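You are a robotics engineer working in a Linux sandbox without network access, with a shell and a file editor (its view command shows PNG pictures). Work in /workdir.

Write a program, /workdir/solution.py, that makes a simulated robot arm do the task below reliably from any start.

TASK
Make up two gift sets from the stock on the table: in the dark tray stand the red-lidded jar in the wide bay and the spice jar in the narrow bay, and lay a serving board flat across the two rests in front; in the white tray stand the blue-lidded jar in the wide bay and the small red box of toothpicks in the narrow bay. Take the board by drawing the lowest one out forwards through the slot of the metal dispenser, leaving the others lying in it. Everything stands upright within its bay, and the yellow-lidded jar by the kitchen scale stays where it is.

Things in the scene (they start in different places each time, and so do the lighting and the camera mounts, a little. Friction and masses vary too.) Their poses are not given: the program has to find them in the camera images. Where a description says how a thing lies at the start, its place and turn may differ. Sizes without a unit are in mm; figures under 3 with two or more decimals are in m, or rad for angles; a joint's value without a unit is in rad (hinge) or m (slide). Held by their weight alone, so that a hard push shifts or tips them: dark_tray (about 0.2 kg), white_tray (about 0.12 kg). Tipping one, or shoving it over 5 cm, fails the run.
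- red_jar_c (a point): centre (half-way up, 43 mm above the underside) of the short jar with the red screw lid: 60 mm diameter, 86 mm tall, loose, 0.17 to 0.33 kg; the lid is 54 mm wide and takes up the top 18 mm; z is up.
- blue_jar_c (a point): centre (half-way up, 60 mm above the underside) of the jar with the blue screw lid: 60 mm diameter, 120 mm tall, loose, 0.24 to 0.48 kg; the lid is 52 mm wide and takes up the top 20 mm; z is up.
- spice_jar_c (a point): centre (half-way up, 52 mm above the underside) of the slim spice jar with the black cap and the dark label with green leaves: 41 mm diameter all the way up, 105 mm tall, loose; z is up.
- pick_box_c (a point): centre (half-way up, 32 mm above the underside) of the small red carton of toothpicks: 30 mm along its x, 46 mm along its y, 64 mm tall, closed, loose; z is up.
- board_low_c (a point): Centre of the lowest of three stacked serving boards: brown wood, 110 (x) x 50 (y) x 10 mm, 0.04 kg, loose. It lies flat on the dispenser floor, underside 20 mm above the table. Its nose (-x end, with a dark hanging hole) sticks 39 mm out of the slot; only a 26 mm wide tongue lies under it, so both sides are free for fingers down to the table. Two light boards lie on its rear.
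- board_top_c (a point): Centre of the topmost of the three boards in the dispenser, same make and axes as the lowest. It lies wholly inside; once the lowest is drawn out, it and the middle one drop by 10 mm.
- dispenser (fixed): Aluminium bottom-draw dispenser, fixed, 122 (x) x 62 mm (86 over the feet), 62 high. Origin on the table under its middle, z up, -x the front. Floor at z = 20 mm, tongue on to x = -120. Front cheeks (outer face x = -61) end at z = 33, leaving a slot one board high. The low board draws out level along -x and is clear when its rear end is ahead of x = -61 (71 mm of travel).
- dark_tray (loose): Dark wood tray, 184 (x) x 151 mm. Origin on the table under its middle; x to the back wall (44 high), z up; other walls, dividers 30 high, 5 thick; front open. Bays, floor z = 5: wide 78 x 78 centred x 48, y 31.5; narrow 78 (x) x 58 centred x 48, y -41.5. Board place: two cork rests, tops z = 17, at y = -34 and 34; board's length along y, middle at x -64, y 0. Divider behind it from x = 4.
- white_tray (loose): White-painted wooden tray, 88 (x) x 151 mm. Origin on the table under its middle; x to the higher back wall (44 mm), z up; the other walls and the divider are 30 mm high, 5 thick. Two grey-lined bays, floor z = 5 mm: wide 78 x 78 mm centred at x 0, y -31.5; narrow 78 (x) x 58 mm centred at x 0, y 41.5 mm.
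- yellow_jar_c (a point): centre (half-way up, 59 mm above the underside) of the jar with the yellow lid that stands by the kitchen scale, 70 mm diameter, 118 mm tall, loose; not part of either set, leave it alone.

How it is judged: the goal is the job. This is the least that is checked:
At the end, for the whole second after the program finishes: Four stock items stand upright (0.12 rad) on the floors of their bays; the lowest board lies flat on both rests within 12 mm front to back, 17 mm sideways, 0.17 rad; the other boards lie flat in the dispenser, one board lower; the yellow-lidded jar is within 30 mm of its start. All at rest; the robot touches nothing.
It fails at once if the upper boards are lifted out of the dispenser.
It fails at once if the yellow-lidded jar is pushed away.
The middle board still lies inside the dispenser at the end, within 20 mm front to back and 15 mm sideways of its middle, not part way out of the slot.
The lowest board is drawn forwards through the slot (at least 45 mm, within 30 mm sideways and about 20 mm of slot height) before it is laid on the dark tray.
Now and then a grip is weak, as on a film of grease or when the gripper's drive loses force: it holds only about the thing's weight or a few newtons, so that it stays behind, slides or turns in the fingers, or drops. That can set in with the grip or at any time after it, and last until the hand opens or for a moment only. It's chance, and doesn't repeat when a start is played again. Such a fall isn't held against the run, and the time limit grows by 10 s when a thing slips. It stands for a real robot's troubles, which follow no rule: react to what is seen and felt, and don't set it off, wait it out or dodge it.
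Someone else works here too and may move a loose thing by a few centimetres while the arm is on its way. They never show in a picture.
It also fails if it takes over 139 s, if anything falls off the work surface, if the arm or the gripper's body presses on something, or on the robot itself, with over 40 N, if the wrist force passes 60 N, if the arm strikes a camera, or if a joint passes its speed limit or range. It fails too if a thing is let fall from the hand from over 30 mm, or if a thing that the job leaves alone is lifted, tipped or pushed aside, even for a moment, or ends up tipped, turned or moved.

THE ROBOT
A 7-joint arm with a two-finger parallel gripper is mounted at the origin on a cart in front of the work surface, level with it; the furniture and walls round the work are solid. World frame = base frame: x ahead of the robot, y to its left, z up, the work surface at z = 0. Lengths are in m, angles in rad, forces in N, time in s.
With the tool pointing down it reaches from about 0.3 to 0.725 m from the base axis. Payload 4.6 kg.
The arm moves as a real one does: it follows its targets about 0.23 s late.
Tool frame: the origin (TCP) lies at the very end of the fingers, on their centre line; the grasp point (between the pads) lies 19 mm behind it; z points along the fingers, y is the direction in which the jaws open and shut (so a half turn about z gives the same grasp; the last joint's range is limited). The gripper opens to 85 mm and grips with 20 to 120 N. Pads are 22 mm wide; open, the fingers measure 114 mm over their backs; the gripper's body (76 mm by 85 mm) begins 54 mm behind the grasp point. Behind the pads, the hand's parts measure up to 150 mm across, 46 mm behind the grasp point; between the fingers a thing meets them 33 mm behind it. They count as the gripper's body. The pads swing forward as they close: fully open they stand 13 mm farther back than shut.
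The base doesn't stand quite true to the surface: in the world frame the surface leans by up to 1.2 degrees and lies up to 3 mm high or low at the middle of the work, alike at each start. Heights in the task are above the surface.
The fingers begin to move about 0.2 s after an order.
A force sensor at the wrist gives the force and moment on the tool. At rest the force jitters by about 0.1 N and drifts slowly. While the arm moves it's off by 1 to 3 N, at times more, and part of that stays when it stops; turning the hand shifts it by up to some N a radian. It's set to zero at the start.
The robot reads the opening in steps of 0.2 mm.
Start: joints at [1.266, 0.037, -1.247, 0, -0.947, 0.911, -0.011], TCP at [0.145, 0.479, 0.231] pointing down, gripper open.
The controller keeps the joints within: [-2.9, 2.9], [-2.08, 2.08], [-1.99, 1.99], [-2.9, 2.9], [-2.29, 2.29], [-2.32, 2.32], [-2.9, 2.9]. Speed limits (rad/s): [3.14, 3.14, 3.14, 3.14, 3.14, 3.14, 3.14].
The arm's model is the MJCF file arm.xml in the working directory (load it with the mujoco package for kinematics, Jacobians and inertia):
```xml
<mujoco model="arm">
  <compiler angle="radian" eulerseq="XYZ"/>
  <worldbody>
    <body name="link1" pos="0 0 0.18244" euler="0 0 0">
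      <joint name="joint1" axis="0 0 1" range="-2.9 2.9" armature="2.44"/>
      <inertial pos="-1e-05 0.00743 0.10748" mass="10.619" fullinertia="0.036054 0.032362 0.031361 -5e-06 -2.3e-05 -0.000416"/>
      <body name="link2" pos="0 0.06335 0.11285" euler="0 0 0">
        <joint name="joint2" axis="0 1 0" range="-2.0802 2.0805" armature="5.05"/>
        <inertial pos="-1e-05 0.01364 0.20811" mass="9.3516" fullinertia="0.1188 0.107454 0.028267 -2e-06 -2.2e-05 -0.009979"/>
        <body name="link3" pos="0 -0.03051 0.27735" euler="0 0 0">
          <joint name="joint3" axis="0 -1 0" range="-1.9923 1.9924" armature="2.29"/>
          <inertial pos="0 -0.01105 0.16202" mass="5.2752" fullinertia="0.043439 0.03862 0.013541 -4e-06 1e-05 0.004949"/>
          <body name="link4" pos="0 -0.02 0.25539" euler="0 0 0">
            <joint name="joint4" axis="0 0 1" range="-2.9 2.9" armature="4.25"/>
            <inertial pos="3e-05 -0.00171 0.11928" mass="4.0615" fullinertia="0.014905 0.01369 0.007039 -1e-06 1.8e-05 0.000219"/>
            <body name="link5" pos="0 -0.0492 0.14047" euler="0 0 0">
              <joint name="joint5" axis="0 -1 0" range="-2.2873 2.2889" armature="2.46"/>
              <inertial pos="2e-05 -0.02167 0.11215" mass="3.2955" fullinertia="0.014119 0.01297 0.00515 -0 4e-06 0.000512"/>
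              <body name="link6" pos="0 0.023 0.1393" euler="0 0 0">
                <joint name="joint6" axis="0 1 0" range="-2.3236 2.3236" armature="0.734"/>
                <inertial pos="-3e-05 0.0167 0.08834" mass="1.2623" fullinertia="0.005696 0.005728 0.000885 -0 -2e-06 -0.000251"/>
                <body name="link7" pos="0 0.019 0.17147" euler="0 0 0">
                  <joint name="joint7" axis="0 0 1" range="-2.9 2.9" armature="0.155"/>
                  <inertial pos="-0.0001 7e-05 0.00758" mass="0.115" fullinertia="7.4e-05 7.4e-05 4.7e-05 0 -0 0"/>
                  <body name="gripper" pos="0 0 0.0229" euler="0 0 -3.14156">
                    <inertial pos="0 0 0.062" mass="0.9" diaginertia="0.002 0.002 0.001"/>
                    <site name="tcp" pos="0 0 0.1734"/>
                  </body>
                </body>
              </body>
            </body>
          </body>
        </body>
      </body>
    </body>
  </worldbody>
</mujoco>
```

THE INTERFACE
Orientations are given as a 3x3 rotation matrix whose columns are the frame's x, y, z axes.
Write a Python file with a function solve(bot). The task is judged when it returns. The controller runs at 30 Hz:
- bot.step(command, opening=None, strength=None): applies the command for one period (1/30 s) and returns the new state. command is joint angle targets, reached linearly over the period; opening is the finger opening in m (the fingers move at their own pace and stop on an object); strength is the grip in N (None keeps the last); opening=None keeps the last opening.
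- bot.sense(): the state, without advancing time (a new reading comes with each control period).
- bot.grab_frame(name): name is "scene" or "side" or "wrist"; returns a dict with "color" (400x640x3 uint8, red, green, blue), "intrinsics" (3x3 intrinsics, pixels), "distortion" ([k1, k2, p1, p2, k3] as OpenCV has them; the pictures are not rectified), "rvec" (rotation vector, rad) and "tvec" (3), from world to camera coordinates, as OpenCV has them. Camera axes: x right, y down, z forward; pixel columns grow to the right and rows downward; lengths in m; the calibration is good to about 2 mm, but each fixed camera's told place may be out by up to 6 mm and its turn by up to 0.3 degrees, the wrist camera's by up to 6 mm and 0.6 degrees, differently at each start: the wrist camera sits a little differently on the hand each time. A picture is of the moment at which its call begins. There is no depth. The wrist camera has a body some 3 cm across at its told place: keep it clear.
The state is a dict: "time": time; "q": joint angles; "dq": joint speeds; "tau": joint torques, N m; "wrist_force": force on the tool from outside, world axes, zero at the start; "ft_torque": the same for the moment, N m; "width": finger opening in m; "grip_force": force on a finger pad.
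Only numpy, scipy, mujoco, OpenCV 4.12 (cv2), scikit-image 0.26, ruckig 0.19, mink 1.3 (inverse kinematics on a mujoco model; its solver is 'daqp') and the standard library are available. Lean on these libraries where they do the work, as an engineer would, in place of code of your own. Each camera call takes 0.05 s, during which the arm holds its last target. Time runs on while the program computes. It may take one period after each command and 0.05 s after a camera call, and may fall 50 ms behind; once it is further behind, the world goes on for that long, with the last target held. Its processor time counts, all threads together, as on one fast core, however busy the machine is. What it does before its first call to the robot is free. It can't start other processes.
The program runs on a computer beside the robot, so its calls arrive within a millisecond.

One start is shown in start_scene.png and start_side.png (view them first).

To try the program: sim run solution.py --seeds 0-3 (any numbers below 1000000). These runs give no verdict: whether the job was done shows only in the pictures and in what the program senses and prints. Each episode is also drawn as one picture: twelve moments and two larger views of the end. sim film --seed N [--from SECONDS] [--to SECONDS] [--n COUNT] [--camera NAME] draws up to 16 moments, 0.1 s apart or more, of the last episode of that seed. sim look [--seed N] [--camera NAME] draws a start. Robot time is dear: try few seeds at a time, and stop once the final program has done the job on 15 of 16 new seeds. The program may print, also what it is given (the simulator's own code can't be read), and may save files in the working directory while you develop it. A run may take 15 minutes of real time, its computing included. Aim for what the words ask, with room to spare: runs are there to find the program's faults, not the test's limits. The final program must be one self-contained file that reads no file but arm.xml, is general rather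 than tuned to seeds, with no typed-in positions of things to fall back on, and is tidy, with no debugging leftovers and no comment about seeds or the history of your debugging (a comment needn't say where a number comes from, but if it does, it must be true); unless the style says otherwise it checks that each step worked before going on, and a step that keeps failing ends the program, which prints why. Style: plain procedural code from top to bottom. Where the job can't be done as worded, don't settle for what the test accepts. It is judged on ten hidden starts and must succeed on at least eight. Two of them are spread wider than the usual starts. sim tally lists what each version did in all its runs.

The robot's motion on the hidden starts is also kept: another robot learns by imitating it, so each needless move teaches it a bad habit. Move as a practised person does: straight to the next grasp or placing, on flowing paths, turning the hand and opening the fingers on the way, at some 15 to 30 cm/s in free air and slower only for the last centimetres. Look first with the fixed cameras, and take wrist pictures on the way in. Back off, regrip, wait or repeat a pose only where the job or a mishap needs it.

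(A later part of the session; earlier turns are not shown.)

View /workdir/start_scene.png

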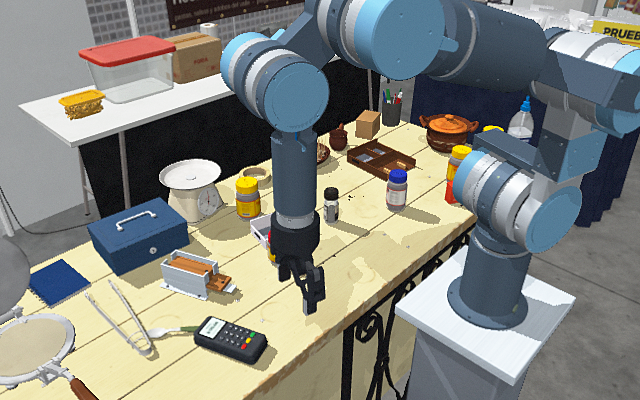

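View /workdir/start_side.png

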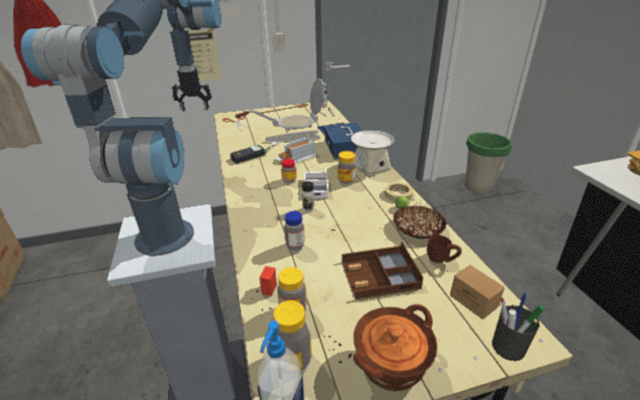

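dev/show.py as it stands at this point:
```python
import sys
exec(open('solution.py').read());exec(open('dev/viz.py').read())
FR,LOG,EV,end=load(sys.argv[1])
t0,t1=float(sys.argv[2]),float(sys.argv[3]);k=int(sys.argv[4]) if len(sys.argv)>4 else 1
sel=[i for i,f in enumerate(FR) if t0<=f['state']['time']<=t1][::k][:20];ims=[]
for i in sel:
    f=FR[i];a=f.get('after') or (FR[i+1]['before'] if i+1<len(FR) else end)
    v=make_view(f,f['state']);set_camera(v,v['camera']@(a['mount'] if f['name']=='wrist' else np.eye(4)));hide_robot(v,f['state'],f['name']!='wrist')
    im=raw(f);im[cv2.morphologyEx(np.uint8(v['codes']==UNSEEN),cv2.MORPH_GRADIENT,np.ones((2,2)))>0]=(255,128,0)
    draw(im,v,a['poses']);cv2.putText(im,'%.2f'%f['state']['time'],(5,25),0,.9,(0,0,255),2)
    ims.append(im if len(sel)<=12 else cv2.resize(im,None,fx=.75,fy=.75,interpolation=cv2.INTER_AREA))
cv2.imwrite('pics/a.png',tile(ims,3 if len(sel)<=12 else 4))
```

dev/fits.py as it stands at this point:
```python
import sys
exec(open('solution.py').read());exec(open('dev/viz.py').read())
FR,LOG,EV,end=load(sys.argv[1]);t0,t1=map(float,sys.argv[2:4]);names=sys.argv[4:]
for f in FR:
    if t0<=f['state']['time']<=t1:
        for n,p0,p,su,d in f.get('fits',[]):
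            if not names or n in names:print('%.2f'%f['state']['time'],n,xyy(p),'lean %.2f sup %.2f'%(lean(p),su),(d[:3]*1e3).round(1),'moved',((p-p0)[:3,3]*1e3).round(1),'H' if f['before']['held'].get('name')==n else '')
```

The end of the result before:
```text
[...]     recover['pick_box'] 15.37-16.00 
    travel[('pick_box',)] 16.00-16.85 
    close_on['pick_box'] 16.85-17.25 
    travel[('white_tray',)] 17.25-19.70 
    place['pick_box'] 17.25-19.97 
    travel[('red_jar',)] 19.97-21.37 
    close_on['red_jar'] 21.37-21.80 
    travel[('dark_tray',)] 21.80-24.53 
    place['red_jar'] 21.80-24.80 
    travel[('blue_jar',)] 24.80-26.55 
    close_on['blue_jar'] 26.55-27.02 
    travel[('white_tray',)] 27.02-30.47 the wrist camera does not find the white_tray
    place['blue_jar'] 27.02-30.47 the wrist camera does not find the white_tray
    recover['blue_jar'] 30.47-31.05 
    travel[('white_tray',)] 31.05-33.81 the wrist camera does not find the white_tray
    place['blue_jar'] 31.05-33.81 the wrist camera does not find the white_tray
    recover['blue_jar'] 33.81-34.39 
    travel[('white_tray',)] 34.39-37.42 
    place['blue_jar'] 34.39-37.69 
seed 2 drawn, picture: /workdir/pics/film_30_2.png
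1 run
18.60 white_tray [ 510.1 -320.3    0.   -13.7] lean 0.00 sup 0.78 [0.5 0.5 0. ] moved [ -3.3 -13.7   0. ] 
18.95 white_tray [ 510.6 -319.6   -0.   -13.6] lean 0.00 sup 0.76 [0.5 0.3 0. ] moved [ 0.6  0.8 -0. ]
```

```bash
cd /workdir; python dev/fits.py 1308 7 10 spice_jar; python dev/fits.py 1308 27 38 white_tray | head -30; python dev/fits.py 1308 14.8 16.2 pick_box; python dev/show.py 1308 7 35 7
```

View /workdir/pics/a.png

```text
7.35 spice_jar [ 499. -119.   -0.   -0.] lean 0.00 sup 0.95 [3.3 0.8 0. ] moved [ -1. -11.  -0.] 
7.70 spice_jar [ 497.3 -121.5    0.    -8.8] lean 0.00 sup 0.89 [1.9 0.6 0. ] moved [ -2.7 -13.5   0. ] 
8.05 spice_jar [ 498.5 -120.2    0.    -7.3] lean 0.00 sup 0.85 [2.4 0.5 0. ] moved [ -1.5 -12.2   0. ] 
8.40 spice_jar [ 498.5 -120.4    0.    -8.3] lean 0.00 sup 0.89 [2.7 0.5 0. ] moved [ -1.5 -12.4   0. ] 
8.75 spice_jar [ 498.5 -120.4    0.    -7.2] lean 0.00 sup 0.87 [2.2 0.4 0. ] moved [ -1.5 -12.4   0. ] 
9.10 spice_jar [ 498.5 -120.2    0.    -8.6] lean 0.00 sup 0.91 [2.6 0.4 0. ] moved [ -1.5 -12.2   0. ] 
9.15 spice_jar [ 498.2 -119.6    4.3    0.9] lean 0.03 sup 0.77 [2.7 0.9 2.1] moved [ -1.8 -11.6   4.3] 
9.40 spice_jar [ 499.4 -118.9    5.     1.5] lean 0.00 sup 0.92 [0.3 0.3 0. ] moved [ 0.2 -0.5 -0. ] 
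28.37 white_tray [ 510.3 -321.1   -0.   -13.1] lean 0.00 sup 0.89 [0.6 0.7 0. ] moved [ 1.3 -2.2 -0. ] 
28.72 white_tray [ 513.7 -322.8   -0.    -9.8] lean 0.00 sup 0.47 [0.7 0.6 0. ] moved [ 3.4 -1.7 -0. ] 
28.72 white_tray [ 513.7 -322.8   -0.    -9.8] lean 0.00 sup 0.47 [0.7 0.6 0. ] moved [ 3.4 -1.7 -0. ] 
29.07 white_tray [ 512.2 -317.5   -0.   -13.7] lean 0.00 sup 0.25 [0.4 0.4 0. ] moved [1.9 3.6 0. ] 
29.07 white_tray [ 512.2 -317.5   -0.   -13.7] lean 0.00 sup 0.25 [0.4 0.4 0. ] moved [1.9 3.6 0. ] 
29.42 white_tray [ 514.4 -316.    -0.   -15.3] lean 0.00 sup 0.31 [0.5 0.4 0. ] moved [4.1 5.  0. ] 
29.42 white_tray [ 514.2 -316.1   -0.   -15.4] lean 0.00 sup 0.31 [0.4 0.4 0. ] moved [ 3.9 -2.   0. ] 
29.77 white_tray [ 514.6 -316.    -0.   -15.1] lean 0.00 sup 0.30 [0.5 0.4 0. ] moved [4.3 5.1 0. ] 
29.77 white_tray [ 514.6 -316.    -0.   -15.1] lean 0.00 sup 0.30 [0.5 0.4 0. ] moved [4.3 5.1 0. ] 
30.12 white_tray [ 514.7 -315.8   -0.   -15. ] lean 0.00 sup 0.32 [0.4 0.4 0. ] moved [4.3 5.3 0. ] 
30.12 white_tray [ 514.4 -315.7   -0.   -15.1] lean 0.00 sup 0.33 [0.4 0.4 0. ] moved [ 4.  -1.6  0. ] 
30.47 white_tray [ 514.7 -316.    -0.   -15.1] lean 0.00 sup 0.31 [0.4 0.4 0. ] moved [4.4 5.1 0. ] 
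30.47 white_tray [ 514.4 -315.9    0.   -15.2] lean 0.00 sup 0.31 [0.4 0.4 0. ] moved [ 4.1 -1.8  0. ] 
31.36 white_tray [ 220.8 -430.8   -0.    71.7] lean 0.00 sup 0.02 [5.  5.2 0. ] moved [ 0.8 -4.2 -0. ] 
31.36 white_tray [ 160.8 -393.    -0.    90.4] lean 0.00 sup 0.02 [6.6 7.9 0. ] moved [-3.2 12.6 -0. ] 
31.71 white_tray [ 218.8 -436.4    0.    79.4] lean 0.00 sup 0.04 [19.9  3.8  0. ] moved [-1.2 -9.7  0. ] 
31.71 white_tray [ 135.8 -389.8    0.    84.8] lean 0.00 sup 0.07 [2.9 4.9 0. ] moved [-28.2   1.9   0. ] 
32.06 white_tray [ 231.9 -433.3   -0.    77.1] lean 0.00 sup 0.11 [3.1 2.4 0. ] moved [11.9 -6.7 -0. ] 
32.06 white_tray [ 152.4 -391.     0.    58. ] lean 0.00 sup 0.02 [7.5 3.6 0. ] moved [-11.6   0.7   0. ] 
32.41 white_tray [ 224.4 -424.2    0.    65.3] lean 0.00 sup 0.16 [1.6 2.1 0. ] moved [4.4 2.4 0. ] 
32.41 white_tray [ 155.7 -395.9    0.    52.4] lean 0.00 sup 0.03 [3. 4. 0.] moved [-8.3  2.8  0. ] 
32.76 white_tray [ 224.7 -420.1   -0.    53.8] lean 0.00 sup 0.17 [0.9 1.7 0. ] moved [ 4.7  6.6 -0. ] 
32.76 white_tray [ 169.6 -392.    -0.    38.4] lean 0.00 sup 0.02 [3.  3.3 0. ] moved [ 5.6  6.7 -0. ] 
33.11 white_tray [ 233.7 -419.8   -0.    70.1] lean 0.00 sup 0.12 [1.2 2.7 0. ] moved [13.7  6.9 -0. ] 
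33.11 white_tray [ 168.7 -378.5   -0.    47.2] lean 0.00 sup 0.02 [14.8 13.6  0. ] moved [ 4.7  6.2 -0. ] 
33.46 white_tray [ 234.7 -420.    -0.    72.7] lean 0.00 sup 0.12 [1.  2.4 0. ] moved [14.7  6.6 -0. ] 
33.46 white_tray [ 168.8 -378.8   -0.    47.1] lean 0.00 sup 0.02 [14.6 13.8  0. ] moved [ 4.8  5.8 -0. ] 
33.81 white_tray [ 230.4 -419.6   -0.    69. ] lean 0.00 sup 0.15 [1.  2.3 0. ] moved [10.4  7.1 -0. ] 
33.81 white_tray [ 169.5 -377.7   -0.    48.4] lean 0.00 sup 0.01 [14.7 13.9  0. ] moved [ 5.5  7.  -0. ] 
35.38 white_tray [ 514.3 -320.8   -0.   -13.2] lean 0.00 sup 0.78 [0.6 0.4 0. ] moved [  1.  -14.1  -0. ] 
15.15 pick_box [419.9 -34.4   9.5  74.5] lean 0.00 sup 1.00 [0.2 0.2 0.2] moved [ 0. -0. -0.] H
16.00 pick_box [421.2 -34.3   0.5  76.9] lean 0.03 sup 0.91 [1.2 0.6 4.5] moved [ 1.3  0.  -9. ]
```

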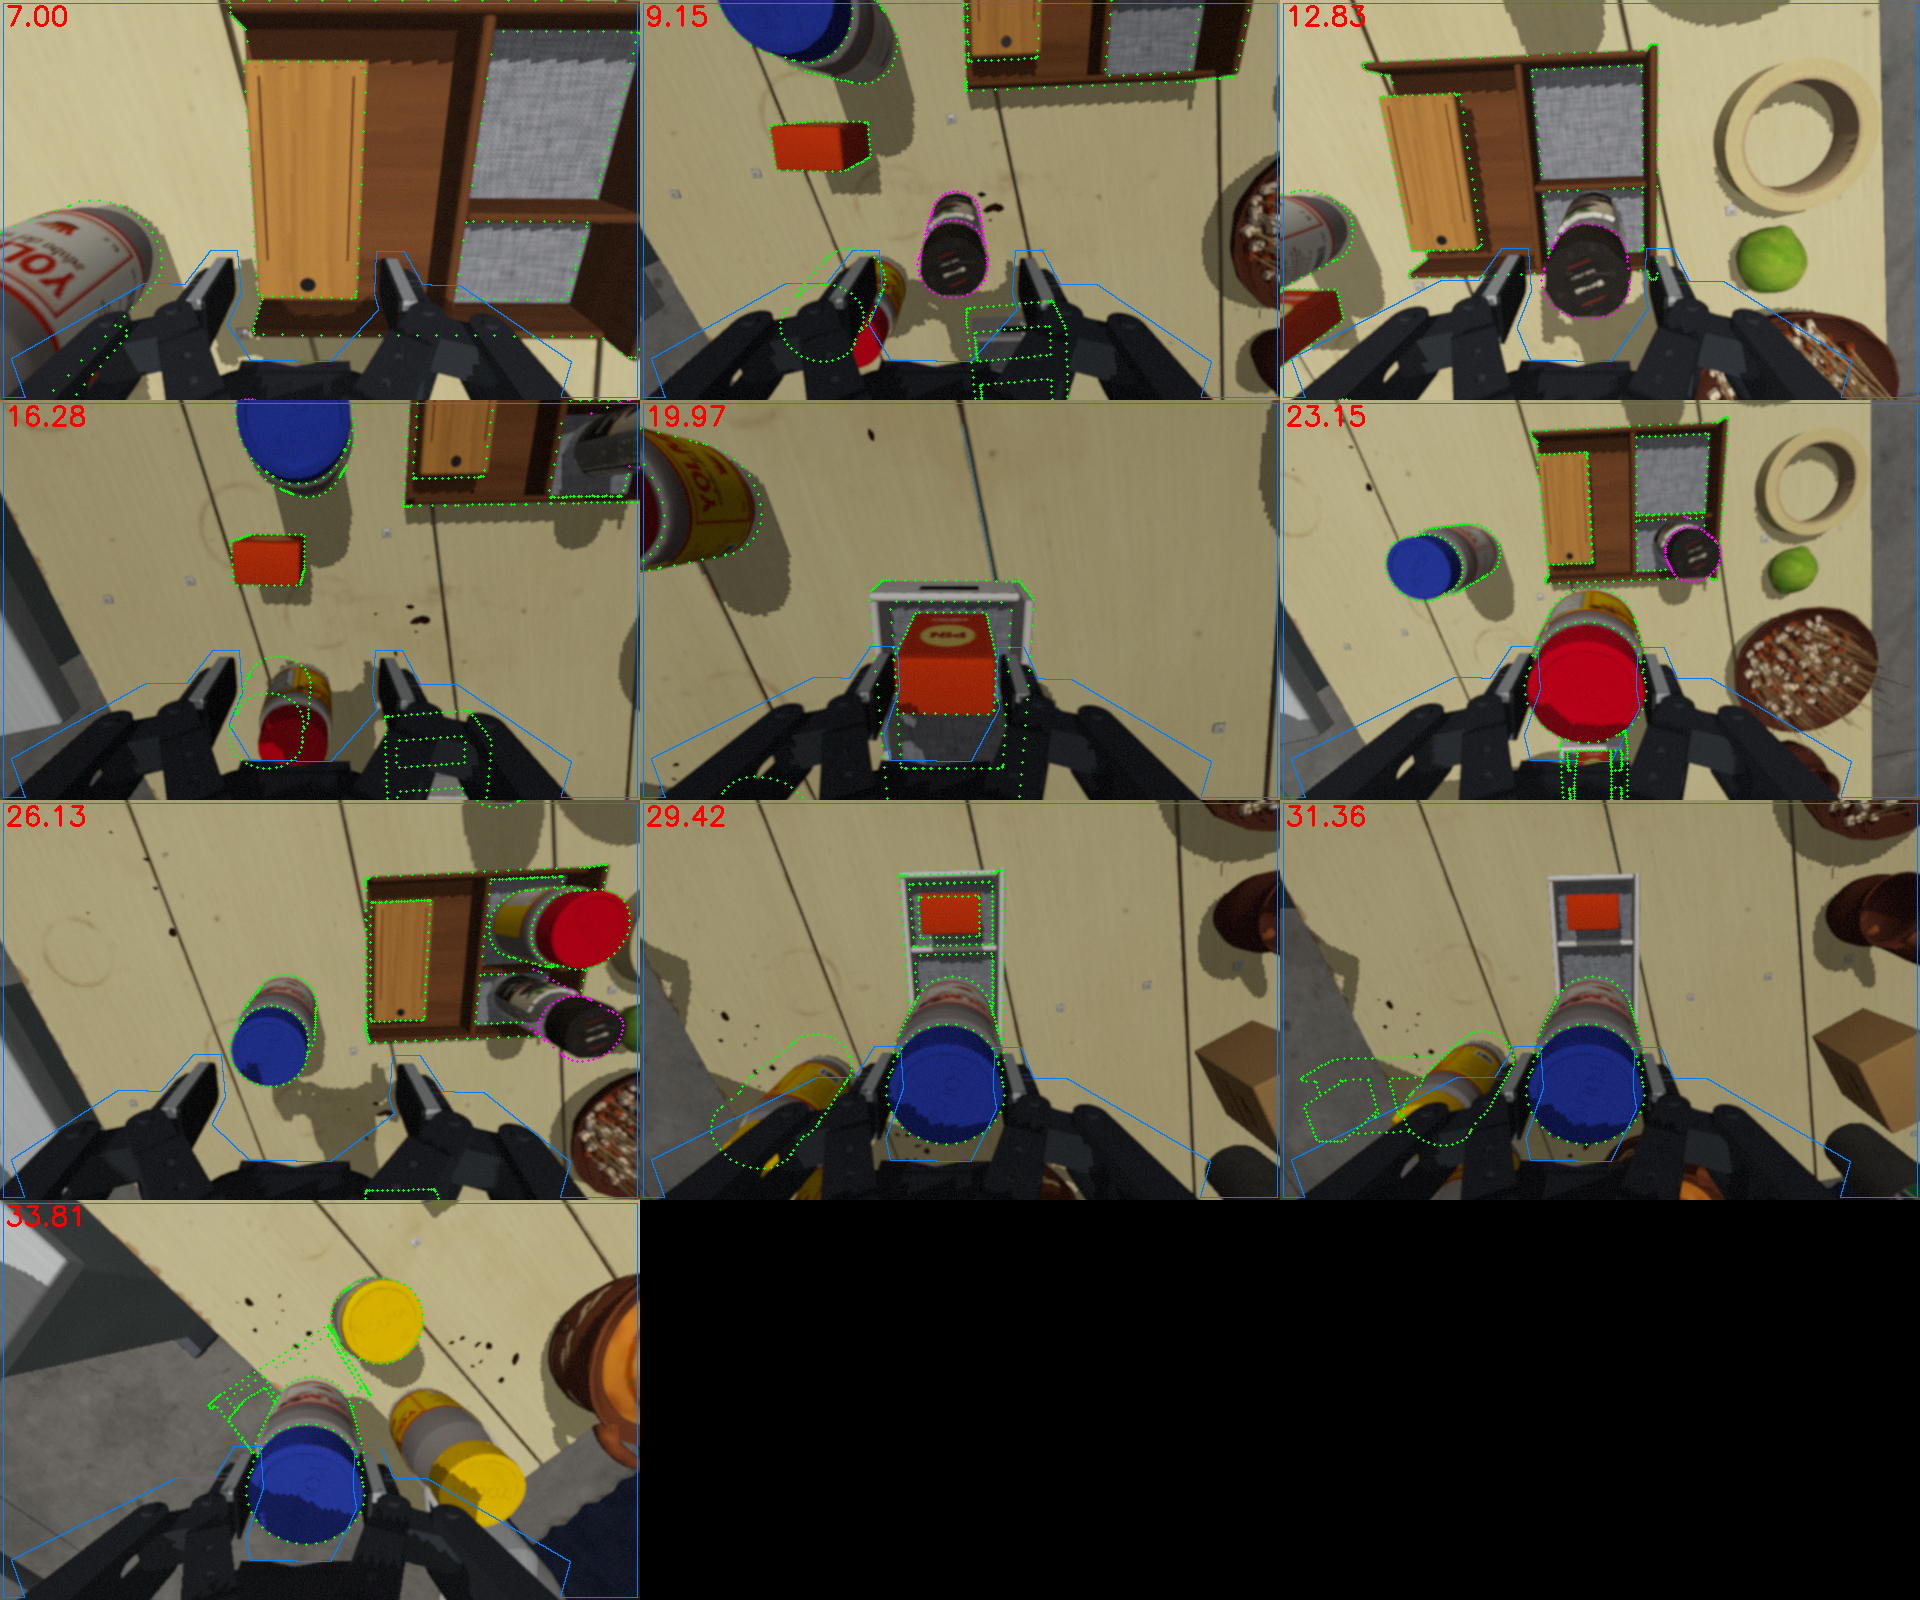

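```bash
cd /workdir; python - <<'E'
exec(open('solution.py').read());exec(open('dev/viz.py').read())
FR,LOG,EV,end=load('1308')
for l in LOG:
    s=l[2]
    if 14.6<s['time']<15.6:print('%.2f'%s['time'],(tool_pose(s['q'])[:3,3]*1e3).round(1),round(s['width']*1e3,1),round(s['grip_force'],1),s['wrist_force'])
E
```

View /workdir/pics/p.png

```text
14.62 [420.  -33.9  44.6] 70.0 0.0 [-0.051  0.376 -0.06 ]
14.65 [420.  -34.   43.8] 70.0 0.0 [ 0.27  -0.034  0.043]
14.68 [420.  -34.   43.3] 66.5 0.0 [ 0.291 -0.148 -0.293]
14.72 [420.1 -34.   43. ] 61.9 0.0 [ 0.571 -0.061 -0.305]
14.75 [420.2 -34.1  42.8] 56.9 0.0 [ 0.519 -0.302 -0.081]
14.78 [420.2 -34.1  42.7] 52.0 0.0 [ 0.039 -0.044 -0.324]
14.82 [420.2 -34.1  42.5] 47.0 0.0 [-0.037 -0.18  -0.242]
14.85 [420.3 -34.1  42.6] 45.5 25.4 [-2.521  0.403 21.351]
14.88 [420.3 -34.1  42.6] 45.5 25.0 [-3.557  0.914 18.026]
14.92 [420.3 -34.1  42.6] 45.5 25.1 [-3.412  0.822 19.039]
14.95 [420.3 -34.1  42.6] 45.5 25.1 [-3.315  1.124 18.944]
14.98 [420.4 -34.1  42.6] 45.5 25.1 [-2.233  0.342  9.609]
15.02 [420.5 -34.1  42.8] 45.5 26.7 [-0.267 -0.212 -1.045]
15.05 [420.5 -34.2  43.6] 45.5 26.7 [ 0.228  0.064 -1.138]
15.08 [420.3 -34.2  45.4] 45.7 13.0 [-0.511  0.083 -1.059]
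15.12 [420.  -34.2  48.2] 45.9 4.9 [-0.765  0.022 -0.918]
15.15 [419.9 -34.2  52. ] 46.0 2.1 [-0.098  0.244 -0.7  ]
15.23 [420.2 -34.4  65.9] 45.7 0.0 [ 0.214 -0.136  0.362]
15.27 [420.5 -34.5  72.1] 43.2 0.0 [-0.963 -0.187 -0.628]
15.30 [420.8 -34.7  78.6] 38.1 0.0 [-0.399  0.57   0.105]
15.33 [421.3 -35.3  85.5] 32.8 0.0 [-0.62   1.077  0.408]
15.37 [421.9 -36.4  92.6] 27.6 0.0 [-0.521  1.321  0.642]
15.40 [422.8 -38.2  99.7] 22.1 0.0 [-0.332  0.311  0.691]
15.43 [424.  -40.6 106.6] 16.8 0.0 [-0.587  0.421  0.787]
15.47 [425.7 -43.6 113.2] 11.4 0.0 [-0.572  0.245  1.261]
15.50 [427.6 -47.2 118.9] 6.1 0.0 [-0.72   0.881  0.692]
15.53 [429.4 -51.3 123.8] 1.2 0.0 [-0.293 -0.13   0.254]
15.57 [431.1 -55.7 127.8] 0.2 0.0 [-0.311  0.755  1.541]
```

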